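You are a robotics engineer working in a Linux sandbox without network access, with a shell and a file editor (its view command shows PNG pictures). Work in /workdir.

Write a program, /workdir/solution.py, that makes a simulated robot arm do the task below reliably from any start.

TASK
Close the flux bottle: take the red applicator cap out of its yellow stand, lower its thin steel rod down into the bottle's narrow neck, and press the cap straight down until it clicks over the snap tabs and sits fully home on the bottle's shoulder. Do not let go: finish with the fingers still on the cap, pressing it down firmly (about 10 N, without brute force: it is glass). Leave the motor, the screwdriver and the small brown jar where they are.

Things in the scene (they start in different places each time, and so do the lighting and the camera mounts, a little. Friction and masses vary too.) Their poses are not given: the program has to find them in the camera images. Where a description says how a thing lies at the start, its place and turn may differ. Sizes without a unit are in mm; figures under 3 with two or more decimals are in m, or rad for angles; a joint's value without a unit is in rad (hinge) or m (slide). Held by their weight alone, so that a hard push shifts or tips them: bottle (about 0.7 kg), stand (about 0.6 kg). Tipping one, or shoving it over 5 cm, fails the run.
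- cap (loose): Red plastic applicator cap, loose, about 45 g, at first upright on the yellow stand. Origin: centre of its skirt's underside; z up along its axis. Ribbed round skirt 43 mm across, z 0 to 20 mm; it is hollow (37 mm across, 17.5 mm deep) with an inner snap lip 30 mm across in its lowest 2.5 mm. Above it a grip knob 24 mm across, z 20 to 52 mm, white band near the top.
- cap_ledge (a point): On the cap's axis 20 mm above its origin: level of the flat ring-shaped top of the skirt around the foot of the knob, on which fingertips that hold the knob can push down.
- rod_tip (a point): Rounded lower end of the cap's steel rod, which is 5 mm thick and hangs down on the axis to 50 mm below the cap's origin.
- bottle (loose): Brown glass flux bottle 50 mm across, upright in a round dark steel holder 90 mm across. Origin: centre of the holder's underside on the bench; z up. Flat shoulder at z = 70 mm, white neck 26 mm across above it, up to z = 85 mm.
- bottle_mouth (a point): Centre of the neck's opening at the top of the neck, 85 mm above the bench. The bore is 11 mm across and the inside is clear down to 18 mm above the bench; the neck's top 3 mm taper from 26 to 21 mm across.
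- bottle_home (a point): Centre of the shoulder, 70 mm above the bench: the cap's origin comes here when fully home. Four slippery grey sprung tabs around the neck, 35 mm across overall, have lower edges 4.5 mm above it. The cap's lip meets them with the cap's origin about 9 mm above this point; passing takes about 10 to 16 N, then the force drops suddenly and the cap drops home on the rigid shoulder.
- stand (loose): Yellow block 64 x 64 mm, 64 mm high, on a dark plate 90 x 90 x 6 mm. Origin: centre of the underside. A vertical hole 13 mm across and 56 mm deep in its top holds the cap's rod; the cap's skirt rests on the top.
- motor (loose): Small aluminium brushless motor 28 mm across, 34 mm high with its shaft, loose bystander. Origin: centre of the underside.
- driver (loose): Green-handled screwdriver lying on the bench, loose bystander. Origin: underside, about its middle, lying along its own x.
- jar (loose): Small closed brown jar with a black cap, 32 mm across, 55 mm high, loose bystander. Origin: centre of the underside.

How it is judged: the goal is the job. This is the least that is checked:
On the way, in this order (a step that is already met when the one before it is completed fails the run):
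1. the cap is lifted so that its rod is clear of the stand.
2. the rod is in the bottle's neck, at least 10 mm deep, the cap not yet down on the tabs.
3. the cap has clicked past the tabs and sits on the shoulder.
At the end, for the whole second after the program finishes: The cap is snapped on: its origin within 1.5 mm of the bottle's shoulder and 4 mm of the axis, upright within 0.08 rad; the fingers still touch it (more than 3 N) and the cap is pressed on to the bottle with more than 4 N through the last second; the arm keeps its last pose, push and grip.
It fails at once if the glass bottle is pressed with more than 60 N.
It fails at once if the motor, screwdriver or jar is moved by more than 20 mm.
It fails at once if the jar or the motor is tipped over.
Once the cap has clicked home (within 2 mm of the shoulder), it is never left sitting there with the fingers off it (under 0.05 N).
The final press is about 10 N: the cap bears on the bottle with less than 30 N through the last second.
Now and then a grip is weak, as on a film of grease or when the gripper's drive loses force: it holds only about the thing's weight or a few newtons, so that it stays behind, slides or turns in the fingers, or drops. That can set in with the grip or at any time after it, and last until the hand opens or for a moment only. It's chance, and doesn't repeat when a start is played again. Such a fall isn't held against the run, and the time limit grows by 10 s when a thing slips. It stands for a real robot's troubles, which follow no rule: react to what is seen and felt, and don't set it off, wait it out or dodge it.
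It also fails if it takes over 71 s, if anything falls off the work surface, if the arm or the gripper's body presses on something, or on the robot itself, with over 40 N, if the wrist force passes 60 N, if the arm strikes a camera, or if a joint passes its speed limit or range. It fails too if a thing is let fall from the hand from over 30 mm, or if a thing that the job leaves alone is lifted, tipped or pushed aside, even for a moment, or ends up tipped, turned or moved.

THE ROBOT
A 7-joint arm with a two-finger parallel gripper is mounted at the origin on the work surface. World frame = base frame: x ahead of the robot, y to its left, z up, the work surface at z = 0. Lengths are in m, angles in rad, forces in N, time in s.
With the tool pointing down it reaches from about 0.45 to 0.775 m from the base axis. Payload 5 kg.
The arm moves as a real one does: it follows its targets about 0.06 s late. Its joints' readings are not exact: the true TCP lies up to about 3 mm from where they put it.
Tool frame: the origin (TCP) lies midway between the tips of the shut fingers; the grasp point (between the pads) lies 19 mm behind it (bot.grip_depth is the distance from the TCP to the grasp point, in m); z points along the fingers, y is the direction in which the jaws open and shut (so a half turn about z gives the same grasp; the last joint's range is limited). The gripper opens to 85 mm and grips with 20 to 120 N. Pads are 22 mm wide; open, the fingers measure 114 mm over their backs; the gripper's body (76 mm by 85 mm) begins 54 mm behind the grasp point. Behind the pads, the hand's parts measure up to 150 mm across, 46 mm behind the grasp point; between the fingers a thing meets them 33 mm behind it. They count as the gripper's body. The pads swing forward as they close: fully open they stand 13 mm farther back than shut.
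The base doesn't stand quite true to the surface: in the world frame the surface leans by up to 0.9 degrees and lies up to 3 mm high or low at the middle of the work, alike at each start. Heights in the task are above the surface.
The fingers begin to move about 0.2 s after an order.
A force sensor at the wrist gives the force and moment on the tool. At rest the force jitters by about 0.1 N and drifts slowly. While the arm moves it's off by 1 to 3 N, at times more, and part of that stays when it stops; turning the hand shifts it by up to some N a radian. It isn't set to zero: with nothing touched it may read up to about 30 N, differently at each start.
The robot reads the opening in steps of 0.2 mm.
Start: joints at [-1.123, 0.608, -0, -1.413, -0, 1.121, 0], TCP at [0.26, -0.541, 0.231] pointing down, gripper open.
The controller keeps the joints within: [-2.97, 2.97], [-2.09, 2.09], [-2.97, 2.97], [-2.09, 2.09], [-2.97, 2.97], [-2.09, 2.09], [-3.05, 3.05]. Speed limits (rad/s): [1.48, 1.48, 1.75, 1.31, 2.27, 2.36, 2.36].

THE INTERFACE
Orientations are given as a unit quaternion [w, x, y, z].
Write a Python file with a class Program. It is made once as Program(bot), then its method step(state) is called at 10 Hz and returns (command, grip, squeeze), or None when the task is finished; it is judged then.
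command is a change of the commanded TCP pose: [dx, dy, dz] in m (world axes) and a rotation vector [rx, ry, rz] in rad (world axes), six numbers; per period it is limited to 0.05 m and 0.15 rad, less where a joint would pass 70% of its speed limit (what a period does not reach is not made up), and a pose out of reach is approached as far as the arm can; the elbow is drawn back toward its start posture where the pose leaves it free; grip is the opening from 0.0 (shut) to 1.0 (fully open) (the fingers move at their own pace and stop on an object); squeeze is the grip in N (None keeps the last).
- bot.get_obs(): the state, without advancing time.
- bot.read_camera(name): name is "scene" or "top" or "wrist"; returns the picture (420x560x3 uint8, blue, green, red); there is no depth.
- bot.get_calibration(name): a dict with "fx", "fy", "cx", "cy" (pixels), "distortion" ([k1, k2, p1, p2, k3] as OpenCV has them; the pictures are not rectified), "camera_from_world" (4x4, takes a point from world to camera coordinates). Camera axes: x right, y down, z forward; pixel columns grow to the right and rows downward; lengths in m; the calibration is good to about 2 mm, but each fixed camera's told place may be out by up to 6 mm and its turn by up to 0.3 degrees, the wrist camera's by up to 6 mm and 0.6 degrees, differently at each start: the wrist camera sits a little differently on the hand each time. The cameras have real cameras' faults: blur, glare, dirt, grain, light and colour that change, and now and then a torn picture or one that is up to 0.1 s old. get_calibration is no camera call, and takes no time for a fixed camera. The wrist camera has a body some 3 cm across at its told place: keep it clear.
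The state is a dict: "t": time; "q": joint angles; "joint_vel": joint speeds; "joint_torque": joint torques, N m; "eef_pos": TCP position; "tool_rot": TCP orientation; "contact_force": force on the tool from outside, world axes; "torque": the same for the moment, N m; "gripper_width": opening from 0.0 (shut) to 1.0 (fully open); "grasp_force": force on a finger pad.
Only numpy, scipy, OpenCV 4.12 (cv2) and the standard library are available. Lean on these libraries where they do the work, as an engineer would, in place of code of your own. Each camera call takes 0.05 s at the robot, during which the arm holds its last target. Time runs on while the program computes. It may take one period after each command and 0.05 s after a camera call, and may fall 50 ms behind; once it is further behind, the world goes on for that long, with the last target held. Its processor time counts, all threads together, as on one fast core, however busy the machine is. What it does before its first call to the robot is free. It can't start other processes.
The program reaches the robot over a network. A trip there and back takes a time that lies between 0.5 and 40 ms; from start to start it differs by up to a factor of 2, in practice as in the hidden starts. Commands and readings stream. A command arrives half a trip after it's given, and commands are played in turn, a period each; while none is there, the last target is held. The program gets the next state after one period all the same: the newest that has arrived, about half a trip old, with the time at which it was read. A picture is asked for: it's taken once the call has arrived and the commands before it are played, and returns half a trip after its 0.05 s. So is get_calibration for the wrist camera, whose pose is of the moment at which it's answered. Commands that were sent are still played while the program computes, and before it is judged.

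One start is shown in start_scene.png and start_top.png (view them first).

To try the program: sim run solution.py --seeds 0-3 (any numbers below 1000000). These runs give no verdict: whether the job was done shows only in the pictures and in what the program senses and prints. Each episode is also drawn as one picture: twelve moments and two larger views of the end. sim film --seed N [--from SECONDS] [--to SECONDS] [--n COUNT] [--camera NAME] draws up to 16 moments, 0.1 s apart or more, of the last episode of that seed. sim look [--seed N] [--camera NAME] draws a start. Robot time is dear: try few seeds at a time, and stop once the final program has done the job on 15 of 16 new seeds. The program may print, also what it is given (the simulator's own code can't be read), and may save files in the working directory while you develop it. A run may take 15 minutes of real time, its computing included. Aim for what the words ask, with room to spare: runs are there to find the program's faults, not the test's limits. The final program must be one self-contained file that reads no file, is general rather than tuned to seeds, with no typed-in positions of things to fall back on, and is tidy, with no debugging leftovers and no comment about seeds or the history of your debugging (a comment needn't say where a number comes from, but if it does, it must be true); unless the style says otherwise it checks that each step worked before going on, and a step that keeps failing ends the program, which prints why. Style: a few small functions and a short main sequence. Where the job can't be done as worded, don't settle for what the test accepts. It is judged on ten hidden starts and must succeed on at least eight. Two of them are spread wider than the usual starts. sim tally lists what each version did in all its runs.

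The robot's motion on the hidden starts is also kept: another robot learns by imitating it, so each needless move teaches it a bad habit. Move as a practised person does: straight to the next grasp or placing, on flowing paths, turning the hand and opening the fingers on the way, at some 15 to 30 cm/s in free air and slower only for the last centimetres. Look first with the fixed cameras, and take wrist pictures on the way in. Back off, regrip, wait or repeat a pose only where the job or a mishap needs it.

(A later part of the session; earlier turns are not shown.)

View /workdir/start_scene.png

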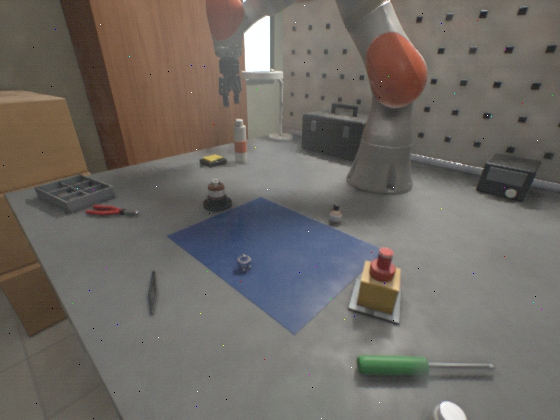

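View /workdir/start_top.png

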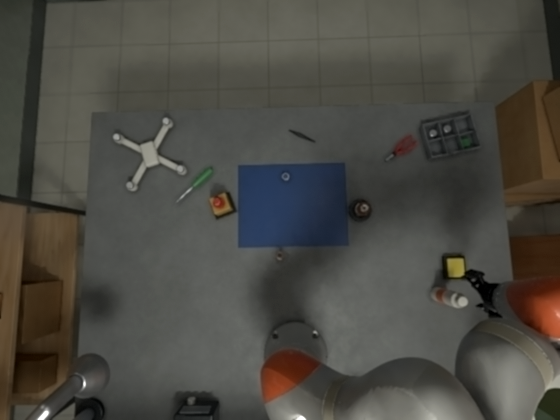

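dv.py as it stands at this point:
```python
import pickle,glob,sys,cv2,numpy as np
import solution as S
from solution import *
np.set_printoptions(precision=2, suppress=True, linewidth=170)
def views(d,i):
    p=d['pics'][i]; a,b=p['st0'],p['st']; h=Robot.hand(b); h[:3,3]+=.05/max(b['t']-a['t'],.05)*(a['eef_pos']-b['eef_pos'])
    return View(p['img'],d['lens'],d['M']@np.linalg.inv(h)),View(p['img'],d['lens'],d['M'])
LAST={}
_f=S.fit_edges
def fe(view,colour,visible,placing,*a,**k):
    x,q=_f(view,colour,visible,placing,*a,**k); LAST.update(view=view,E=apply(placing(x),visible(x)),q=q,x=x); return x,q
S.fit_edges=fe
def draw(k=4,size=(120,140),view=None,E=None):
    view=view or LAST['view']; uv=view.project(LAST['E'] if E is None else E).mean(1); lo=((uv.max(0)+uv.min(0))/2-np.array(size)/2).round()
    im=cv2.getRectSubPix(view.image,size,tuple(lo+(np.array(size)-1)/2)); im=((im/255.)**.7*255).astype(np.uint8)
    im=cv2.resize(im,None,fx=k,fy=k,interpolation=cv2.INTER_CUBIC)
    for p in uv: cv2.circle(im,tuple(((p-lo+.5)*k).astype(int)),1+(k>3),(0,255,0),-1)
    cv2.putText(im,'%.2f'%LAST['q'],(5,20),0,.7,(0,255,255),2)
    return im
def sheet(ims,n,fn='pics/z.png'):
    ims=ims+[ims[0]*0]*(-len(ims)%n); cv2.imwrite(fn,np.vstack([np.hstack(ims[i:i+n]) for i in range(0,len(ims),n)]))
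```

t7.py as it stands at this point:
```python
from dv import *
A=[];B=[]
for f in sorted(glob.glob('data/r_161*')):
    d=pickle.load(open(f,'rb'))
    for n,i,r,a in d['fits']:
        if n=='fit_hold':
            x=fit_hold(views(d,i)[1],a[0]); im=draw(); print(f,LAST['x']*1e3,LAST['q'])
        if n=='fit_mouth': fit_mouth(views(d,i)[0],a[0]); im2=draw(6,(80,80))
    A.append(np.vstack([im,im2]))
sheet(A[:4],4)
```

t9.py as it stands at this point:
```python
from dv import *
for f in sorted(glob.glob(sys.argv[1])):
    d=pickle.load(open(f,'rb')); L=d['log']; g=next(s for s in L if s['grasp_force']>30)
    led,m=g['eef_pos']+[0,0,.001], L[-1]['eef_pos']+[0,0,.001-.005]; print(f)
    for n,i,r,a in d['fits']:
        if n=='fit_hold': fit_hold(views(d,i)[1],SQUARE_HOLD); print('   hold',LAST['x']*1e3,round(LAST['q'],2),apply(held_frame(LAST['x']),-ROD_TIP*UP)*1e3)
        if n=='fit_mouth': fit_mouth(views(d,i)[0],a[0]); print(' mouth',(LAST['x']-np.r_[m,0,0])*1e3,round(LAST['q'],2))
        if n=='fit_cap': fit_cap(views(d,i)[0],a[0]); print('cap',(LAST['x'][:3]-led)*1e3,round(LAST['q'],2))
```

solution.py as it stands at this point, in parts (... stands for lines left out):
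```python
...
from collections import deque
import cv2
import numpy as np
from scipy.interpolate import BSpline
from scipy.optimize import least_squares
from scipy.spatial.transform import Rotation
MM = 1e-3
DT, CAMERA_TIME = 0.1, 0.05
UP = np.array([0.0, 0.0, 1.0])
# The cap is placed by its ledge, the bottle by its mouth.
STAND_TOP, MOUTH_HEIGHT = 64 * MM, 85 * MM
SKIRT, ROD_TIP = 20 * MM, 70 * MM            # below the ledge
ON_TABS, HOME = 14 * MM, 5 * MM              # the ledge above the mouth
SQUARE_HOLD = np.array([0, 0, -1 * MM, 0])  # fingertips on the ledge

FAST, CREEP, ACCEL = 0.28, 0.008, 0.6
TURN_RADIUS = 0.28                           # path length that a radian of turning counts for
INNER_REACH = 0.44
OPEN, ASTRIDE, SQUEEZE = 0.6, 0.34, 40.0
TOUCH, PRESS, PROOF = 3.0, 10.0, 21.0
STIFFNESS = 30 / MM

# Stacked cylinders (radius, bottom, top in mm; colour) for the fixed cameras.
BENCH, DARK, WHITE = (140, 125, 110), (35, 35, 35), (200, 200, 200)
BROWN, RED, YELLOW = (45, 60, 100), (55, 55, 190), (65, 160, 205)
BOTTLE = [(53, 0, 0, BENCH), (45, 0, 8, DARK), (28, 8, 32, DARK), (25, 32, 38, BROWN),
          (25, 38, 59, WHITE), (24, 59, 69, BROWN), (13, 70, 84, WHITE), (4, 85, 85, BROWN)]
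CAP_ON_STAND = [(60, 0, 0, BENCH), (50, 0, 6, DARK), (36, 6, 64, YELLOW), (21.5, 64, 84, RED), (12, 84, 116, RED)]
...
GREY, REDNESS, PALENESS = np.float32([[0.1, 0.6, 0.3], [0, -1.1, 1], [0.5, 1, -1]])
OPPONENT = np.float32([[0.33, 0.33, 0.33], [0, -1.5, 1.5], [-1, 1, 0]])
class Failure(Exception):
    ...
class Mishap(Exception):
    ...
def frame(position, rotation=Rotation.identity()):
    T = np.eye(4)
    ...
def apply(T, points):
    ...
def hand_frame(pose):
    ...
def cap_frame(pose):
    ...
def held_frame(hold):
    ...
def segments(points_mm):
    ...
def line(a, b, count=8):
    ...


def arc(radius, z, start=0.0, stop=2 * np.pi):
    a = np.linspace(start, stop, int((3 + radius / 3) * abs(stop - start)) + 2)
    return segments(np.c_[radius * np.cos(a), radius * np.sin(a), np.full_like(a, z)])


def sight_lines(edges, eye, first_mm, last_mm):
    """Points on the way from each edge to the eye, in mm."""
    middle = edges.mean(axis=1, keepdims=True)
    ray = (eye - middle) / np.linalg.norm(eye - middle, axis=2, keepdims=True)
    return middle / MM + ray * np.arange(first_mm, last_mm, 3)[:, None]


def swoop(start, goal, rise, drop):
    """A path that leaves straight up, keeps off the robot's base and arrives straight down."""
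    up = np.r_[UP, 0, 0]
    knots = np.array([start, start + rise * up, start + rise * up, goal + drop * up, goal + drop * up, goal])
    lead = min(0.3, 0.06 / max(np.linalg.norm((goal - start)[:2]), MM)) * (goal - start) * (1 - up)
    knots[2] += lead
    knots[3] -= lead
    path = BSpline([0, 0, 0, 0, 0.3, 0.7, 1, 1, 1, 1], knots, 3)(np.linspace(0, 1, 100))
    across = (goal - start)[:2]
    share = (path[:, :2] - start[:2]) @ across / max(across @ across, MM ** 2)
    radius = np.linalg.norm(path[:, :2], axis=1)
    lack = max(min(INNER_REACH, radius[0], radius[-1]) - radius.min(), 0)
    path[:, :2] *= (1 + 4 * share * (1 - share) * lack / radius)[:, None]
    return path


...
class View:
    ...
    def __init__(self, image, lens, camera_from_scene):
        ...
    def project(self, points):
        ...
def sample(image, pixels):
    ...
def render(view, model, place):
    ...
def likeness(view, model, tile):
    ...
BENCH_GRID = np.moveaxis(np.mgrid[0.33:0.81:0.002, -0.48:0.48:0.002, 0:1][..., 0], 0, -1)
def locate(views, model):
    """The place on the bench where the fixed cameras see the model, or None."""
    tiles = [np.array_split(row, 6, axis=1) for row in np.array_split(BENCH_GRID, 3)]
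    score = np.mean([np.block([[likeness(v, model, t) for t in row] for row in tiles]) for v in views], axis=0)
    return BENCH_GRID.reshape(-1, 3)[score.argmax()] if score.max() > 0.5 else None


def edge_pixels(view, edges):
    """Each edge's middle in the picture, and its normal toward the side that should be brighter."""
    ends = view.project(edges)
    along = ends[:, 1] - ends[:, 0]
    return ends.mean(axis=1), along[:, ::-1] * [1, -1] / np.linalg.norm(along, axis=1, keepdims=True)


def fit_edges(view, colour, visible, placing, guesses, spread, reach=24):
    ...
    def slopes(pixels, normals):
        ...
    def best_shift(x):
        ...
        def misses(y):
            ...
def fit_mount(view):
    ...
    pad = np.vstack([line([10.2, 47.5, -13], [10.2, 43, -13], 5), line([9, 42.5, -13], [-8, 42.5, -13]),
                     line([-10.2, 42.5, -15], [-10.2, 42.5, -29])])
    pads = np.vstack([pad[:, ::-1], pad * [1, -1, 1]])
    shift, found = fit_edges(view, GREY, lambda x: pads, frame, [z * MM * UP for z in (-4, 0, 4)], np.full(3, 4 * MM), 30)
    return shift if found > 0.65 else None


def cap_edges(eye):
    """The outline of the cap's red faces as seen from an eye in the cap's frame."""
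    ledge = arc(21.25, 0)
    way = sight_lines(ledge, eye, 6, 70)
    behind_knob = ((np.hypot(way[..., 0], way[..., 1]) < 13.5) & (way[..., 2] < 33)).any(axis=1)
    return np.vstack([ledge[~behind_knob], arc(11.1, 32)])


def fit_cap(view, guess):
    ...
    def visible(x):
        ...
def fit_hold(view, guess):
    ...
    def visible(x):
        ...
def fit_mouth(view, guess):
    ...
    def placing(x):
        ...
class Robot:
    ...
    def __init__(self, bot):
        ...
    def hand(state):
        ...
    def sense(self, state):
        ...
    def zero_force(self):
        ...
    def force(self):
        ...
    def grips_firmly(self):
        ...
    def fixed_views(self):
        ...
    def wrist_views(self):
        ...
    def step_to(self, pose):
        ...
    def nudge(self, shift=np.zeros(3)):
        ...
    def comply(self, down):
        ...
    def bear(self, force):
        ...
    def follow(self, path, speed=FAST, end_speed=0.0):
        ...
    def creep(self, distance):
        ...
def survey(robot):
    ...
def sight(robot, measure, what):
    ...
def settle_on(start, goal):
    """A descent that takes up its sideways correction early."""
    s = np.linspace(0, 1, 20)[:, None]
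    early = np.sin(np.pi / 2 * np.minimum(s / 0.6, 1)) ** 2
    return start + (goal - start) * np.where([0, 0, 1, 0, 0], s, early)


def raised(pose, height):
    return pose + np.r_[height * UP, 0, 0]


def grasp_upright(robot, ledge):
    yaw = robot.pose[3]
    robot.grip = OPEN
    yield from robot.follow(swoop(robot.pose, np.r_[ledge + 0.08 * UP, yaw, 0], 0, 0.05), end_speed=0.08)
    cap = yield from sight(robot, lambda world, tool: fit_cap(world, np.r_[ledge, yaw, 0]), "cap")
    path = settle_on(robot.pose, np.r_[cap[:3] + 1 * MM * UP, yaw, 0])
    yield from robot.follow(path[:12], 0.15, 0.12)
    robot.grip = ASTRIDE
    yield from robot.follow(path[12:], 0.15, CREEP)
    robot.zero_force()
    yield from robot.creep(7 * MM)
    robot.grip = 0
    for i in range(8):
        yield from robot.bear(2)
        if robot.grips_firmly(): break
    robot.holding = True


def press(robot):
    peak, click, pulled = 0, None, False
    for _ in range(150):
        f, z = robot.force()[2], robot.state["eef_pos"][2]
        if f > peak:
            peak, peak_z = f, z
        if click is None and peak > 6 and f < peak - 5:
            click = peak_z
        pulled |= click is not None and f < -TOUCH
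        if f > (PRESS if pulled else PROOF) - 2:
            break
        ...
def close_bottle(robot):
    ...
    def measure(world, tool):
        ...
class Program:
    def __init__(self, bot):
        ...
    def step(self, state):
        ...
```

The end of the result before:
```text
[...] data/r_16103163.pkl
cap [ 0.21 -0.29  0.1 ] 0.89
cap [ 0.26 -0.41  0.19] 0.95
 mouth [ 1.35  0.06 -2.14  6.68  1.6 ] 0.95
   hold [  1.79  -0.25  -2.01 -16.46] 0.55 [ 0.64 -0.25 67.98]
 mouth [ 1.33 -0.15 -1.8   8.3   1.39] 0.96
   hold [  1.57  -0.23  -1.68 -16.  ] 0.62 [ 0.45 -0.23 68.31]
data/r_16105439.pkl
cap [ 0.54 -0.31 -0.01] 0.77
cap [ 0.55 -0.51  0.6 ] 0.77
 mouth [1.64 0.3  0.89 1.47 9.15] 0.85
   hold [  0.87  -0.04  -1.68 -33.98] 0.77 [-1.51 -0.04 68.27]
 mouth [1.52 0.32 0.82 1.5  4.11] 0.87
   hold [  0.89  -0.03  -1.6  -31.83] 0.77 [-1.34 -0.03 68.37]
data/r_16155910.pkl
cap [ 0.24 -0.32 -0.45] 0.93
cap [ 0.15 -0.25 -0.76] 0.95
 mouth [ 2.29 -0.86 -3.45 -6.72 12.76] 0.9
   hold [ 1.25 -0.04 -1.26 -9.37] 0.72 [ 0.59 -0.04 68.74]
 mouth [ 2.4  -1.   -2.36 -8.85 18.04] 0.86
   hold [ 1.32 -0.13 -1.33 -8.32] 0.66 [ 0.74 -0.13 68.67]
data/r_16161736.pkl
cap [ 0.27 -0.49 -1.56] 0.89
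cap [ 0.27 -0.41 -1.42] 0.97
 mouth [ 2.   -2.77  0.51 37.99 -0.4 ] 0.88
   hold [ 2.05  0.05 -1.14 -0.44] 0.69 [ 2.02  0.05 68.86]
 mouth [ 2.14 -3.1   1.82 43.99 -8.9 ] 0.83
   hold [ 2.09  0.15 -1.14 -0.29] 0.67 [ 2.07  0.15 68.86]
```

```bash
cd /workdir; cat > t10.py <<'E'
from dv import *
ims=[]
np.set_printoptions(precision=0,linewidth=220)
for f in sorted(glob.glob('data/r_161*')):
    d=pickle.load(open(f,'rb'))
    n,i,r,a=[x for x in d['fits'] if x[0]=='fit_hold'][0]
    v=views(d,i)[1]; T=held_frame(np.array([.0005,0,-.001,-.009])); eye=apply(np.linalg.inv(T),v.eye); fa=np.arctan2(eye[1],eye[0])
    E=arc(21.25,0,fa-.7,fa+.7); p,nn=edge_pixels(v,apply(T,E)); st=np.arange(6,-22,-1.)
    pr=sample(v.image,p[:,None]+st[:,None]*nn[:,None]).mean(0); print(-np.diff(pr@REDNESS)); 
    LAST['q']=0; ims.append(draw(4,(130,170),v,apply(T,np.vstack([arc(21.25,0,fa-1.5,fa+1.5),arc(21.5,-20,fa-1.2,fa+1.2),arc(11.1,32),arc(12.2,28,fa-1,fa+1)]))))
print(st[1:]+.5)
sheet(ims,3)
E
python3 t10.py
```

View /workdir/pics/z.png

```text
[-1. -0.  0.  1.  1.  2.  2.  3.  3.  2.  2.  2.  2.  2.  2.  3.  4.  4.  4.  4.  3.  3.  2.  1.  1.  1.  1.]
[-3. -2. -1.  1.  3.  4.  6.  6.  7.  6.  5.  4.  4.  3.  3.  3.  3.  3.  4.  3.  3.  2.  2.  1.  1.  1.  1.]
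[-0.  0.  1.  2.  2.  3.  3.  4.  3.  3.  3.  2.  2.  2.  3.  3.  3.  3.  3.  3.  2.  1.  1.  0. -0. -0.  0.]
[0. 1. 2. 3. 5. 6. 6. 6. 5. 4. 4. 3. 3. 3. 4. 5. 5. 5. 6. 5. 4. 3. 2. 1. 1. 1. 2.]
[ 0.  0.  1.  2.  3.  4.  4.  4.  4.  4.  3.  3.  3.  3.  3.  3.  3.  3.  3.  2.  1.  1.  0.  0. -0.  0.  0.]
[-2. -1. -0.  1.  3.  4.  6.  7.  8.  8.  7.  6.  5.  5.  5.  5.  5.  5.  4.  4.  3.  2.  1.  0.  0.  0.  0.]
[  6.   4.   4.   2.   2.   0.  -0.  -2.  -2.  -4.  -4.  -6.  -6.  -8.  -8. -10. -10. -12. -12. -14. -14. -16. -16. -18. -18. -20. -20.]
```

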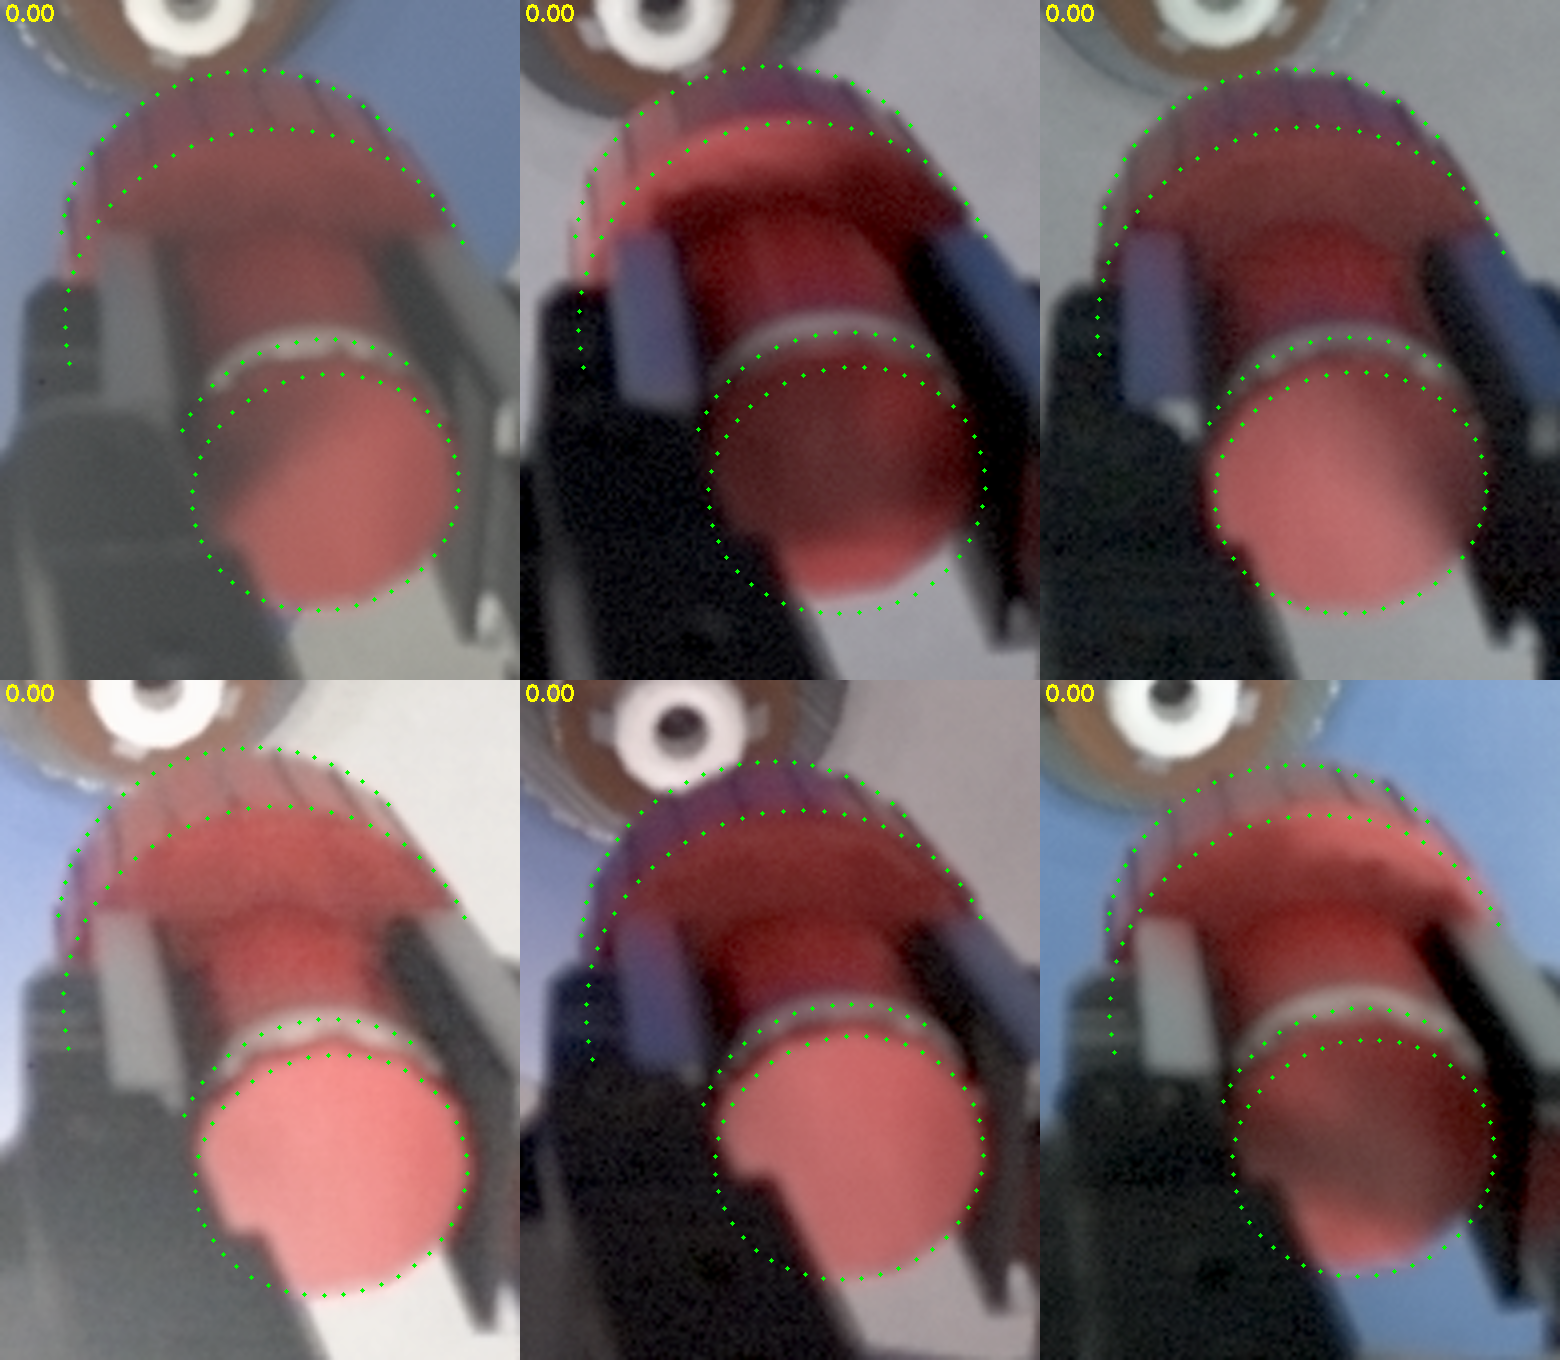

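```bash
cd /workdir; cp solution.py v1.py; python3 - <<'E'
s=open('solution.py').read()
a=s.index('def cap_edges'); 
head=s[:a]
head=head.replace('''def swoop(start, goal, rise, drop):
    """A path that leaves straight up, keeps off the robot's base and arrives straight down."""
    up = np.r_[UP, 0, 0]
    knots = np.array([start, start + rise * up, start + rise * up, goal + drop * up, goal + drop * up, goal])
    lead = min(0.3, 0.06 / max(np.linalg.norm((goal - start)[:2]), MM)) * (goal - start) * (1 - up)
    knots[2] += lead
    knots[3] -= lead
    path = BSpline([0, 0, 0, 0, 0.3, 0.7, 1, 1, 1, 1], knots, 3)(np.linspace(0, 1, 100))
    across = (goal - start)[:2]
''','''def raised(pose, height):
    return pose + np.r_[height * UP, 0, 0]


def backed(pose, distance):
    """The pose drawn back along the fingers."""
    return pose - np.r_[distance * hand_frame(pose)[:3, 2], 0, 0]


def bearing(place):
    return np.arctan2(place[1], place[0])


def settle_on(start, goal):
    """A descent that takes up its sideways correction early."""
    s = np.linspace(0, 1, 20)[:, None]
    early = np.sin(np.pi / 2 * np.minimum(s / 0.6, 1)) ** 2
    return start + (goal - start) * np.where([0, 0, 1, 0, 0], s, early)


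def swoop(start, goal, rise, drop):
    """A path that leaves straight up, keeps off the robot's base and arrives straight down."""
    across = (goal - start)[:2]
    lead = min(0.3, 0.06 / max(np.linalg.norm(across), MM)) * (goal - start) * [1, 1, 0, 1, 1]
    high_start, high_goal = raised(start, rise), raised(goal, min(drop, np.linalg.norm(across)))
    knots = [start, high_start, high_start + lead, high_goal - lead, high_goal, goal]
    path = BSpline([0, 0, 0, 0, 0.3, 0.7, 1, 1, 1, 1], knots, 3)(np.linspace(0, 1, 100))
''')
head=head.replace('''def edge_pixels''','''def red_spots(view):
    """A map of the bench that is high where something red and of the cap's size lies."""
    blue, green, red = cv2.split(cv2.GaussianBlur(view.image, (0, 0), 0.8))
    redness = np.clip((red - green - 1.5 * np.maximum(green - blue, 0)) / (red + 20) - 0.1, 0, 0.3) / 0.3
    seen = sample(np.pad(redness, 1), view.project(BENCH_GRID + SKIRT * UP) + 1)
    return np.maximum(cv2.GaussianBlur(seen, (0, 0), 5) - 1.2 * cv2.GaussianBlur(seen, (0, 0), 20), 0)


def edge_pixels''')
head=head.replace('''def sight_lines(edges, eye, first_mm, last_mm):''','''def outline(radius, bottom, top, eye):
    """The silhouette of a cylinder about the z axis."""
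    half = np.arccos(min(radius * MM / np.hypot(*eye[:2]), 0.99))
    left, right = bearing(eye) - half, bearing(eye) + half
    upper = arc(radius, top, right, left + 2 * np.pi * (eye[2] > top * MM))
    lower = arc(radius, bottom, left + 2 * np.pi * (eye[2] < bottom * MM), right)
    return np.vstack([lower, line(lower[-1, 1] / MM, upper[0, 0] / MM), upper, line(upper[-1, 1] / MM, lower[0, 0] / MM)])


def crosses(points, radius, bottom, top):
    """Which rows of points, in mm, enter a cylinder about the z axis."""
    x, y, z = np.moveaxis(points, -1, 0)
    return ((np.hypot(x, y) < radius) & (z > bottom) & (z < top)).any(axis=1)


def sight_lines(edges, eye, first_mm, last_mm):''')
body='''def cap_faces(eye):
    """The rims of the ledge and of the knob's top, for an eye above them in the cap's frame."""
    ledge = arc(21.25, 0)
    return np.vstack([ledge[~crosses(sight_lines(ledge, eye, 0, 70), 13.5, 0, 33)], arc(11.1, 32)])


def cap_outline(eye):
    """The cap's silhouette, without the rod, for an eye in the cap's frame."""
    skirt, knob = outline(21.4, -20, 0, eye), outline(11.7, 0, 31.7, eye)
    return np.vstack([skirt[~crosses(sight_lines(skirt, eye, -60, 60), 13, 0, 33)],
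                      knob[~crosses(sight_lines(knob, eye, -60, 60), 22.5, -21, 1)]])


def fit_standing_cap(view, guess):
    """The pose of the upright cap near a guess, or None."""
    def visible(x):
        return cap_faces(apply(np.linalg.inv(cap_frame(x)), view.eye))

    pose, found = fit_edges(view, REDNESS, visible, cap_frame, [guess], np.r_[np.full(3, 6 * MM), 1e-3, 1e-3])
    return pose if found > 0.55 else None


def fit_lying_cap(view, guesses):
    """The pose of the fallen cap near one of the guesses, or None."""
    def visible(x):
        return cap_outline(apply(np.linalg.inv(cap_frame(x)), view.eye))

    pose, found = fit_edges(view, REDNESS, visible, cap_frame, guesses, np.array([0.01, 0.01, 2 * MM, 0.2, 0.05]), 40)
    return pose if found > 0.55 else None


def fit_hold(view, expected):
    """How the cap sits between the pads, from a view in the tool frame, or None."""
    def visible(x):
        eye = apply(np.linalg.inv(held_frame(x)), view.eye)
        edges = np.vstack([cap_outline(eye), cap_faces(eye)]) if abs(x[3]) < 0.3 else cap_outline(eye)
        way = sight_lines(apply(held_frame(x), edges), view.eye, 0, 70)
        return edges[~((np.abs(way[..., 0]) < 12.5) & (np.abs(way[..., 1]) > 11) & (way[..., 2] < 1)).any(axis=1)]

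    hold, found = fit_edges(view, REDNESS, visible, held_frame, [expected], np.array([MM, MM, MM, 0.01]), 10)
    if found < 0.6:
        slipped = [expected + [0, 0, slide * MM, turn] for slide in (0, 7, 14, 21) for turn in np.arange(-0.3, 0.31, 0.1)]
        hold, found = fit_edges(view, REDNESS, visible, held_frame, slipped, np.array([3 * MM, MM, 3 * MM, 0.05]), 16)
    return hold if found > 0.45 else None


def fit_mouth(view, guess):
    """The centre of the bottle's mouth near a guess, or None."""
    def placing(x):
        return frame(x[:3], Rotation.from_rotvec([x[3], x[4], 0]))

    facing = bearing(view.eye - guess)
    bore, neck, shoulder = arc(5.1, 0)[:, ::-1], arc(12.5, -2), arc(24.5, -20, facing + 2.4, facing - 2.4)
    edges = np.vstack([bore, neck, shoulder])
    x, found = fit_edges(view, PALENESS, lambda x: edges, placing, [np.r_[guess, 0, 0]], np.r_[np.full(3, 3 * MM), 0.03, 0.03])
    return x[:3] if found > 0.5 else None


# ---------------------------------------------------------------- the robot

class Robot:
    """The commanded pose, the senses, and motions as generators of one command a period."""

    def __init__(self, bot):
        self.bot, self.state = bot, bot.get_obs()
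        self.target = self.hand(self.state)
        self.pose = np.r_[self.target[:3, 3], bearing(self.target[:, 0]), 0.0]
        self.velocity, self.grip, self.holding = np.zeros(5), 1.0, False
        self.history, self.tare = deque([self.state], maxlen=4), np.zeros(3)
        self.lens = bot.get_calibration("wrist")
        self.camera_from_tool = self.lens["camera_from_world"] @ self.target

    @staticmethod
    def hand(state):
        return frame(state["eef_pos"], Rotation.from_quat(state["tool_rot"], scalar_first=True))

    def sense(self, state):
        self.state = state
        self.history.append(state)

    def zero_force(self):
        self.tare = np.mean([state["contact_force"] for state in self.history], axis=0)

    def force(self, age=0):
        return self.history[-1 - age]["contact_force"] - self.tare

    def grips_firmly(self, age=0):
        return self.history[-1 - age]["grasp_force"] > SQUEEZE / 2

    def fixed_views(self):
        lenses = {name: self.bot.get_calibration(name) for name in ("scene", "top")}
        return [View(self.bot.read_camera(name), lens, lens["camera_from_world"]) for name, lens in lenses.items()]

    def wrist_views(self):
        """One wrist picture, as a view of the world and as a view of the tool frame."""
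        before, image, after = self.bot.get_obs(), self.bot.read_camera("wrist"), self.bot.get_obs()
        hand, since = self.hand(after), CAMERA_TIME / max(after["t"] - before["t"], CAMERA_TIME)
        hand[:3, 3] += since * (before["eef_pos"] - after["eef_pos"])
        return (View(image, self.lens, self.camera_from_tool @ np.linalg.inv(hand)),
                View(image, self.lens, self.camera_from_tool))

    def step_to(self, pose):
        if self.holding and self.state["gripper_width"] < EMPTY:
            raise Mishap("the cap slipped out of the fingers")
        target = hand_frame(pose)
        turn = Rotation.from_matrix(target[:3, :3] @ self.target[:3, :3].T)
        command = np.r_[target[:3, 3] - self.target[:3, 3], turn.as_rotvec()]
        self.velocity, self.pose, self.target = (pose - self.pose) / DT, pose, target
        yield command, self.grip, SQUEEZE

    def nudge(self, shift=np.zeros(3)):
        yield from self.step_to(self.pose + np.r_[shift, 0, 0])

    def follow(self, path, speed=FAST, end_speed=0.0):
        path = np.vstack([self.pose, path])
        along = np.r_[0, np.cumsum(np.linalg.norm(np.diff(path, axis=0) * PATH_SCALE, axis=1))]
        stations, v = [0.0], np.linalg.norm(self.velocity * PATH_SCALE)
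        while stations[-1] < along[-1] - 0.1 * MM:
            braking = np.sqrt(end_speed ** 2 + 2 * ACCEL * (along[-1] - stations[-1]))
            v = min(speed, v + ACCEL * DT, max(braking - ACCEL * DT, end_speed, 0.015))
            stations.append(stations[-1] + v * DT)
        for station in stations[1:]:
            s = station * along[-1] / stations[-1]
            yield from self.step_to(np.array([np.interp(s, along, column) for column in path.T]))

    def brake(self):
        while np.linalg.norm(self.velocity * PATH_SCALE) > ACCEL * DT:
            yield from self.step_to(self.pose + 0.5 * DT * self.velocity)

    def arrive(self):
        """Come to rest, and make up what the joints' speed limits cut from a large turn."""
        for _ in range(4):
            for _ in range(3):
                yield from self.nudge()
            hand = self.hand(self.state)
            if np.abs((hand - self.target) * [0.1, 0.1, 0.1, 1]).max() < MM:
                return
            self.target = hand
        raise Failure("the arm cannot reach the pose it needs")

    def comply(self, down):
        """Go down by so much, giving way to sideways force."""
        side = self.force() * [1, 1, 0]
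        give = side * (1 - 0.8 / max(np.linalg.norm(side), 0.8)) * 0.05 * MM
        yield from self.nudge(np.clip(give, -0.3 * MM, 0.3 * MM) - down * UP)

    def bear(self, force):
        """One step toward pressing down with the force."""
        yield from self.comply(min(0.45 * (force - self.force()[2]) / STIFFNESS, 0.3 * MM))

    def creep(self, distance):
        """Go down slowly; stop and return True on touching something."""
        for _ in range(round(distance / (CREEP * DT))):
            if self.force()[2] > TOUCH:
                yield from self.nudge(UP * (self.state["eef_pos"][2] - self.pose[2]))
                return True
            yield from self.comply(CREEP * DT)
        return False


# ---------------------------------------------------------------- the steps

class Bench:
    """What is known of the things; the fixed cameras give the first estimate."""

    def __init__(self, robot):
        for _ in range(4):
            self.first_views = robot.fixed_views()
            shift = fit_mount(robot.wrist_views()[1])
            self.stand, bottle = (locate(self.first_views, model) for model in (CAP_ON_STAND, BOTTLE))
            if shift is not None and self.stand is not None and bottle is not None:
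                break
        else:
            raise Failure("the cameras do not show the cap, the bottle and the fingertips")
        robot.camera_from_tool = robot.camera_from_tool @ frame(shift)
        self.mouth = bottle + MOUTH_HEIGHT * UP
        self.seat = self.stand + (STAND_TOP + SKIRT) * UP  # the ledge's place while the stand or bottle holds the rod

    def cap_on_bottle(self):
        return self.seat is not None and np.linalg.norm((self.seat - self.mouth)[:2]) < 0.02


def sight(robot, measure, what, sink=8 * MM):
    """Sink on while taking wrist pictures, until two of them give the same measurement."""
    earlier = []
    for count in range(8):
        now = measure(*robot.wrist_views())
        if now is not None:
            for other in earlier:
                if np.all(np.abs(now - other)[:3] < np.array([1.2, 1.2, 2.5]) * MM):
                    return np.r_[(now + other)[:3] / 2, now[3:]]
            earlier.append(now)
        yield from robot.nudge(-UP * sink * (count < 2))
    raise Mishap(f"no clear sight of the {what}")


def close_fingers(robot, each_period):
    robot.grip = 0.0
    for _ in range(8):
        yield from each_period()
        if robot.grips_firmly() and robot.state["gripper_width"] < ASTRIDE:
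            robot.holding = True
            return
    raise Mishap("the grip is weak")


def open_fingers(robot):
    robot.grip, robot.holding = OPEN, False
    for _ in range(8):
        if robot.state["gripper_width"] > 0.45:
            return
        yield from robot.nudge()
    raise Failure("the fingers do not open")


def grasp_standing(robot, bench):
    """Take the upright cap by its knob, with the fingertips on the ledge."""
    guess, robot.grip = np.r_[bench.seat, robot.pose[3], 0], OPEN
    slanted, on_bottle, bench.seat = robot.pose[4] != 0, bench.cap_on_bottle(), None
    yield from robot.follow(swoop(robot.pose, raised(guess, 0.08), 0, 0.05), end_speed=0.08)
    if slanted:
        yield from robot.arrive()
    cap = yield from sight(robot, lambda world, tool: fit_standing_cap(world, guess), "cap")
    bench.seat = cap[:3]
    path = settle_on(robot.pose, np.r_[bench.seat + MM * UP, guess[3:]])
    yield from robot.follow(path[:12], 0.15, 0.12)
    robot.grip = ASTRIDE
    yield from robot.follow(path[12:], 0.15, CREEP)
    robot.zero_force()
    yield from robot.creep(2.4 * MM if on_bottle else 6 * MM)  # the tabs would yield to a long search
    yield from close_fingers(robot, lambda: robot.bear(2.0))


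def lift_out(robot, bench):
    """Draw the rod out of the stand; if the grip fades on the way, set the cap back."""
    seated = robot.pose
    for command in robot.follow([raised(seated, 0.055)], end_speed=0.2):
        yield command
        if not (robot.grips_firmly() or robot.grips_firmly(1)):
            yield from robot.nudge()
            while robot.pose[2] > seated[2] + 0.01 and not robot.grips_firmly():
                yield from robot.nudge(-4 * MM * UP)
            if not robot.grips_firmly():
                raise Mishap("the grip is weak")
            return (yield from robot.follow([raised(seated, 0.055)], end_speed=0.2))


def find_fallen(robot, bench):
    """The pose of the cap where it lies: a new red spot on the bench, then a look from above."""
    before = [cv2.dilate(red_spots(view), np.ones((7, 7))) for view in bench.first_views] + [0]
    places = deque(maxlen=2)
    for _ in range(12):
        views = robot.fixed_views() + [robot.wrist_views()[0]]
        score = sum(np.maximum(red_spots(view) - old, 0) for view, old in zip(views, before))
        places.append(BENCH_GRID.reshape(-1, 3)[score.argmax()] + SKIRT * UP)
        if len(places) == 2 and score.max() > 0.25 and np.linalg.norm(places[0] - places[1]) < 5 * MM:
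            break
        yield from robot.nudge()
    else:
        raise Failure("the fallen cap is not to be seen at rest within reach")
    place = places[1]
    yield from robot.follow(swoop(robot.pose, np.r_[place + 0.12 * UP, robot.pose[3], 0], 0, 0.02))
    guesses = [np.r_[place, yaw, np.pi / 2] for yaw in np.arange(0, 2 * np.pi, 0.3)]
    return (yield from sight(robot, lambda world, tool: fit_lying_cap(world, guesses), "fallen cap", 0))


def slanted_grasp(cap):
    """The hand's pose on the knob of a lying cap, slanted from the knob's end as far as the arm allows."""
    turn = np.clip((cap[3] - bearing(cap) + np.pi) % (2 * np.pi) - np.pi, -WRIST_RANGE, WRIST_RANGE)
    outward = np.interp(np.hypot(*cap[:2]), [0.44, 0.6], [0.05, 0.3])
    tilt = np.interp(np.cos(turn), [0.0, 0.6], [SLANT, outward])
    return backed(np.r_[apply(cap_frame(cap), 17 * MM * UP), bearing(cap) + turn, tilt], -8 * MM)


def grasp_fallen(robot, bench):
    """Pick the cap up from the bench; returns the hold."""
    rough = yield from find_fallen(robot, bench)
    yield from robot.follow(swoop(robot.pose, backed(slanted_grasp(rough), 0.09), 0, 0))
    yield from robot.arrive()
    cap = yield from sight(robot, lambda world, tool: fit_lying_cap(world, [rough]), "fallen cap", 0)
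    grasp = slanted_grasp(cap)
    grasp[3] += 2 * np.pi * np.round((robot.pose[3] - grasp[3]) / (2 * np.pi))
    yield from robot.follow([backed(grasp, 0.045), grasp], 0.12)
    yield from close_fingers(robot, robot.nudge)
    ledge = apply(np.linalg.inv(hand_frame(grasp)), cap[:3])
    yield from robot.follow([raised(grasp, 0.12)], end_speed=0.15)
    return np.array([ledge[0], 0, ledge[2], cap[4] - grasp[4]])


def rod_at(place, yaw, hold):
    """The hand's pose that stands the held cap upright with the rod's tip at the place."""
    pose = np.r_[0, 0, 0, yaw, -hold[3]]
    return np.r_[place - apply(hand_frame(pose) @ held_frame(hold), -ROD_TIP * UP), pose[3:]]


def sight_mouth(robot, bench, hold, sink):
    """Measure the mouth and the hold in the same pictures; returns the hold."""
    def measure(world, tool):
        mouth, seen = fit_mouth(world, bench.mouth), fit_hold(tool, hold)
        return None if mouth is None or seen is None else np.r_[mouth, seen]

    measured = yield from sight(robot, measure, "mouth and the held cap", sink)
    bench.mouth = measured[:3]
    return hold if is_same(measured[3:], hold) else measured[3:]


def is_same(hold, other):
    return np.linalg.norm(hold[:3] - other[:3]) < 2.5 * MM and abs(hold[3] - other[3]) < 0.04


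def thread(robot, bench, hold):
    """Carry the cap to the bottle and lower it to just above the tabs; returns the hold."""
    bench.seat, yaw, sideways = None, robot.pose[3], abs(hold[3]) > 0.5
    if sideways:  # the hand lies across the arm, which keeps the wrist within its ranges
        yaw = bearing(bench.mouth) + np.copysign(1.8, yaw - bearing(robot.pose))
    height, sink = (0.025, 0) if sideways else (0.065, 8 * MM)
    view_pose = rod_at(bench.mouth + height * UP, yaw, hold)
    yield from robot.follow(swoop(robot.pose, view_pose, 0.08, 0.03), end_speed=sink / DT)
    for offset in SEARCH * MM:
        if sideways:
            yield from robot.arrive()
        hold = yield from sight_mouth(robot, bench, hold, sink)
        aim = bench.mouth + Rotation.from_euler("z", yaw).apply(offset) + 5 * MM * UP
        yield from robot.follow(settle_on(robot.pose, rod_at(aim, yaw, hold)), 0.15, CREEP)
        robot.zero_force()
        if not (yield from robot.creep(11 * MM)):
            break
        print("The rod met the rim; looking again.")
        yield from robot.follow([rod_at(bench.mouth + height * UP, yaw, hold)])
    else:
        raise Failure("the rod does not find the bottle's neck")
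    bench.seat = bench.mouth + ON_TABS * UP
    ledge = apply(hand_frame(robot.pose) @ held_frame(hold), np.zeros(3))
    yield from robot.follow([raised(robot.pose, bench.seat[2] + 5 * MM - ledge[2])], 0.08, CREEP)
    return hold


def let_go(robot):
    """Open the fingers and draw them back from the knob."""
    yield from robot.brake()
    yield from open_fingers(robot)
    if robot.pose[4] != 0:
        clear = backed(robot.pose, 0.04)
        yield from robot.follow([clear, raised(backed(clear, 0.02), 0.07)], end_speed=0.1)


def press(robot, bench):
    """Push the cap past the tabs and hold it on the shoulder."""
    peak, peak_height, clicked, drawn = 0.0, robot.pose[2], False, False
    for _ in range(100):
        force = robot.force()[2]
        if force > peak and not clicked:
            peak, peak_height = force, robot.state["eef_pos"][2]
        clicked |= peak > 6 and force < peak - 5
        drawn |= force < -TOUCH  # past their ridge the tabs pull the cap down; else a harder push must prove it home
        goal = PRESS if drawn else PROOF
        if force > goal - 2:
            break
        free = robot.pose[2] > peak_height - 3 * MM if clicked else not drawn and force < 16
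        yield from robot.comply(CREEP * DT) if free else robot.bear(goal)
    if not drawn and robot.pose[2] > bench.mouth[2] + HOME + 5 * MM:
        yield from robot.follow([raised(robot.pose, 3 * MM)])
        raise Mishap("the cap is stuck above the tabs")
    for _ in range(60):
        yield from robot.bear(PRESS)
        if all(abs(robot.force(age)[2] - PRESS) < 1 for age in range(3)):
            return
    raise Failure("the press does not settle")


def put_cap_on(robot, bench):
    """One go at the job from wherever the cap is; False if it was only left on the tabs for a better grip."""
    if bench.seat is None:
        hold = yield from thread(robot, bench, (yield from grasp_fallen(robot, bench)))
    else:
        hold = SQUARE_HOLD
        yield from grasp_standing(robot, bench)
        if not bench.cap_on_bottle():
            yield from lift_out(robot, bench)
            hold = yield from thread(robot, bench, hold)
    if not is_same(hold, SQUARE_HOLD):
        yield from robot.creep(10 * MM)
        raise Mishap("the cap is in the bottle, but not held squarely")
    yield from press(robot, bench)


def close_bottle(robot):
    bench = Bench(robot)
    for _ in range(ATTEMPTS):
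        try:
            yield from put_cap_on(robot, bench)
            print("The cap is home and pressed down.")
            return
        except Mishap as mishap:
            print(f"Taking the cap anew: {mishap}.")
            robot.holding = False
            yield from let_go(robot)
    raise Failure(f"the cap is not on after {ATTEMPTS} attempts")


class Program:
    def __init__(self, bot):
        cv2.setNumThreads(1)
        self.robot = Robot(bot)
        self.job = close_bottle(self.robot)

    def step(self, state):
        self.robot.sense(state)
        try:
            return next(self.job, None)
        except Failure as failure:
            print(f"Stopped: {failure}.")
            return None
'''
head=head.replace("TURN_RADIUS = 0.28                           # path length that a radian of turning counts for","PATH_SCALE = np.array([1, 1, 1, 0.3, 0.35])  # path length that each coordinate of a pose counts for")
head=head.replace("OPEN, ASTRIDE, SQUEEZE = 0.6, 0.34, 40.0","OPEN, ASTRIDE, EMPTY, SQUEEZE = 0.6, 0.34, 0.2, 40.0\nWRIST_RANGE, SLANT, ATTEMPTS = 2.9, 0.52, 7\nSEARCH = np.array([[0, 0, 0], [3.5, 0, 0], [-3.5, 0, 0], [0, 3.5, 0], [0, -3.5, 0], [7, 0, 0], [-7, 0, 0]])")
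open('solution.py','w').write(head+body)
E
sed -i 's/fit_cap/fit_standing_cap/; s/n==.fit_standing_cap./n in("fit_cap","fit_standing_cap")/; s/fit_cap(views/fit_standing_cap(views/' t9.py; python3 t9.py 'data/r_161*' | grep -v -e ^cap
cat > ik.py <<'E'
# offline check of the recovery motions against an iiwa-like model
from solution import *
def fk(q):
    T=np.eye(4);J=[]
    for a,ax,d in zip(q,[UP,[0,1,0],UP,[0,-1,0],UP,[0,1,0],UP],[0,.36,0,.42,0,.4,0]):
        T=T@frame(d*UP); J.append((T[:3,3].copy(),T[:3,:3]@ax)); T=T@frame(np.zeros(3),Rotation.from_rotvec(a*np.array(ax,float)))
    T=T@frame(.2995*UP,Rotation.from_euler('z',np.pi))
    return T,np.array([np.r_[np.cross(a,T[:3,3]-p),a] for p,a in J]).T
Q0=np.array([-1.123,.6078,0,-1.4132,0,1.1206,0]); LIM=np.array([2.97,2.09]*3+[3.05]); VM=np.array([1.48,1.48,1.75,1.31,2.27,2.36,2.36])
class B:
    def get_obs(s): T=fk(Q0)[0]; return dict(eef_pos=T[:3,3],tool_rot=Rotation.from_matrix(T[:3,:3]).as_quat(scalar_first=True),gripper_width=1)
    def get_calibration(s,n): return dict(camera_from_world=np.eye(4))
def run(r,q,g):
    m=v=0
    for _ in g:
        q0=q.copy()
        for it in range(3):
            T,J=fk(q); e=np.r_[r.target[:3,3]-T[:3,3],Rotation.from_matrix(r.target[:3,:3]@T[:3,:3].T).as_rotvec()]
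            P=np.linalg.pinv(J,1e-3); n=np.zeros(7); n[2]=-.3*q[2]*(it==0); q=q+P@e+(np.eye(7)-P@J)@n
        m=np.maximum(m,np.abs(q)/LIM); v=np.maximum(v,np.abs(q-q0)/DT/VM)
    return q,m,v
if __name__=='__main__':
  np.set_printoptions(precision=2,suppress=True,linewidth=150)
  for rad in (.45,.55,.7):
    for turn in np.radians([0,30,60,90,120,150,175]):
        r=Robot(B()); q=Q0.copy(); cap=np.array([rad,0,.021,turn,np.pi/2]); g=slanted_grasp(cap); mouth=np.array([.5,.2,.085])
        q,_,_=run(r,q,r.follow(swoop(r.pose,np.r_[rad,0,.14,r.pose[3],0],0,0)))
        def job():
            yield from r.follow(swoop(r.pose,backed(g,.09),0,0)); yield from r.follow([g]); yield from r.follow([raised(g,.12)])
        q,m,v=run(r,q,job()); hold=np.array([0,0,0,np.pi/2-g[4]])
        def job():
            yaw=bearing(mouth)+np.copysign(1.8,r.pose[3]-bearing(r.pose))
            yield from r.follow(swoop(r.pose,rod_at(mouth+.025*UP,yaw,hold),.08,.03)); yield from r.follow([raised(r.pose,-.08)],.1)
            yield from r.follow([raised(backed(r.pose,.06),.07)]);yield from r.follow(swoop(r.pose,np.r_[mouth+.1*UP,yaw,0],0,.05))
        q,m2,v2=run(r,q,job())
        print(rad,round(np.degrees(turn)),'tilt %.2f'%g[4],*['%.2f(j%d)'%(x.max(),x.argmax()+1) for x in (m,v,m2,v2)],q)
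E
python3 ik.py
```

```text
data/r_16100876.pkl
 mouth [  3.19  -1.19  -0.57 -17.05   8.85] 0.82
   hold [  0.95  -0.23  -0.84 -19.35] 0.68 [-0.4  -0.23 69.15]
 mouth [  3.28  -1.22  -0.12 -12.46  21.74] 0.88
   hold [  0.99  -0.27  -0.96 -17.74] 0.63 [-0.25 -0.27 69.03]
data/r_16103134.pkl
 mouth [ 1.82 -0.17 -4.88  1.72 25.59] 0.8
   hold [  0.58  -0.59   0.64 -44.47] 0.76 [-2.53 -0.59 70.57]
 mouth [ 1.78 -0.33 -4.79 -2.06 29.94] 0.82
   hold [  0.66  -0.65   0.68 -40.47] 0.75 [-2.17 -0.65 70.62]
data/r_16103163.pkl
 mouth [ 1.41 -0.01 -1.77  4.97  0.39] 0.96
   hold [  1.33  -0.33  -2.6  -47.46] 0.79 [-1.99 -0.33 67.32]
 mouth [ 1.4  -0.24 -1.37  6.29  1.  ] 0.97
   hold [  1.37  -0.38  -2.62 -47.07] 0.76 [-1.93 -0.38 67.31]
data/r_16105439.pkl
 mouth [1.72 0.22 1.25 1.02 9.36] 0.85
   hold [  0.96  -0.41  -2.41 -48.06] 0.83 [-2.41 -0.41 67.51]
 mouth [ 1.58  0.25  1.05 -1.01  2.66] 0.88
   hold [  1.01  -0.41  -2.43 -46.17] 0.82 [-2.22 -0.41 67.5 ]
data/r_16155910.pkl
 mouth [ 2.33 -0.92 -3.2  -6.55 10.41] 0.9
   hold [  1.05  -0.4   -2.07 -32.14] 0.72 [-1.2  -0.4  67.89]
 mouth [ 2.43 -1.06 -2.08 -8.96 13.99] 0.85
   hold [  1.05  -0.38  -2.01 -31.06] 0.72 [-1.12 -0.38 67.96]
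data/r_16161736.pkl
 mouth [ 2.06 -2.84  0.87 35.72 -1.38] 0.88
   hold [  2.07  -0.35  -2.56 -40.23] 0.71 [-0.75 -0.35 67.39]
 mouth [  2.19  -3.14   2.05  41.12 -10.58] 0.84
   hold [  2.18  -0.34  -2.65 -37.62] 0.67 [-0.45 -0.34 67.3 ]
0.45 0 tilt 0.07 1.00(j4) 0.40(j2) 0.99(j4) 0.43(j7) [ 0.34  0.54  0.05 -1.66 -0.03  0.94 -1.77]
0.45 30 tilt 0.07 0.99(j4) 0.41(j7) 0.98(j4) 0.43(j7) [ 0.34  0.54  0.05 -1.66 -0.03  0.94 -1.77]
0.45 60 tilt 0.14 1.00(j4) 0.48(j7) 0.97(j4) 0.43(j7) [ 0.34  0.54  0.05 -1.66 -0.03  0.94 -1.77]
0.45 90 tilt 0.52 1.05(j4) 0.61(j7) 0.91(j4) 0.46(j1) [ 0.34  0.54  0.05 -1.66 -0.03  0.94 -1.77]
0.45 120 tilt 0.52 1.01(j4) 0.59(j7) 0.90(j4) 0.52(j7) [ 0.34  0.54  0.05 -1.66 -0.03  0.94 -1.77]
0.45 150 tilt 0.52 0.99(j4) 0.57(j7) 0.93(j7) 0.68(j7) [ 0.34  0.54  0.05 -1.66 -0.03  0.94 -1.77]
0.45 175 tilt 0.52 0.99(j7) 0.55(j7) 0.98(j7) 0.75(j7) [ 0.34  0.54  0.05 -1.66 -0.03  0.94 -1.77]
0.55 0 tilt 0.22 0.95(j4) 0.36(j2) 0.91(j4) 0.43(j7) [ 0.34  0.54  0.05 -1.66 -0.03  0.94 -1.77]
0.55 30 tilt 0.22 0.92(j4) 0.48(j7) 0.89(j4) 0.43(j7) [ 0.34  0.54  0.05 -1.66 -0.03  0.94 -1.77]
0.55 60 tilt 0.27 0.90(j4) 0.53(j7) 0.86(j4) 0.43(j7) [ 0.34  0.54  0.06 -1.66 -0.04  0.94 -1.77]
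0.55 90 tilt 0.52 0.91(j4) 0.58(j7) 0.82(j4) 0.43(j7) [ 0.34  0.54  0.05 -1.66 -0.03  0.94 -1.77]
0.55 120 tilt 0.52 0.87(j4) 0.56(j7) 0.85(j4) 0.50(j7) [ 0.34  0.54  0.05 -1.66 -0.03  0.94 -1.77]
0.55 150 tilt 0.52 0.92(j7) 0.53(j7) 0.91(j7) 0.66(j7) [ 0.34  0.54  0.05 -1.66 -0.03  0.94 -1.77]
0.55 175 tilt 0.52 0.98(j7) 0.52(j7) 0.97(j7) 0.74(j7) [ 0.34  0.54  0.05 -1.66 -0.03  0.94 -1.77]
0.7 0 tilt 0.30 0.77(j4) 0.35(j4) 0.82(j4) 0.43(j7) [ 0.34  0.54  0.05 -1.66 -0.03  0.94 -1.77]
0.7 30 tilt 0.30 0.73(j4) 0.49(j7) 0.82(j4) 0.43(j7) [ 0.34  0.54  0.05 -1.66 -0.03  0.94 -1.77]
0.7 60 tilt 0.34 0.68(j4) 0.53(j7) 0.82(j4) 0.43(j7) [ 0.34  0.54  0.06 -1.66 -0.04  0.94 -1.77]
0.7 90 tilt 0.52 0.68(j7) 0.55(j7) 0.82(j4) 0.43(j7) [ 0.34  0.54  0.05 -1.66 -0.03  0.94 -1.77]
0.7 120 tilt 0.52 5.80(j4) 92.40(j4) 5.77(j4) 0.93(j4) [  0.59  -4.16   0.29 -10.9   -0.5   -3.67  -2.18]
0.7 150 tilt 0.52 121.06(j5) 828.02(j4) 123.64(j5) 584.99(j1) [ -34.23  125.12    0.07   39.36  304.69  107.75 -240.53]
0.7 175 tilt 0.52 56.36(j6) 304.23(j1) 109.62(j6) 541.22(j4) [-287.83  -80.63    1.76    7.95  249.25 -224.83  110.55]
```

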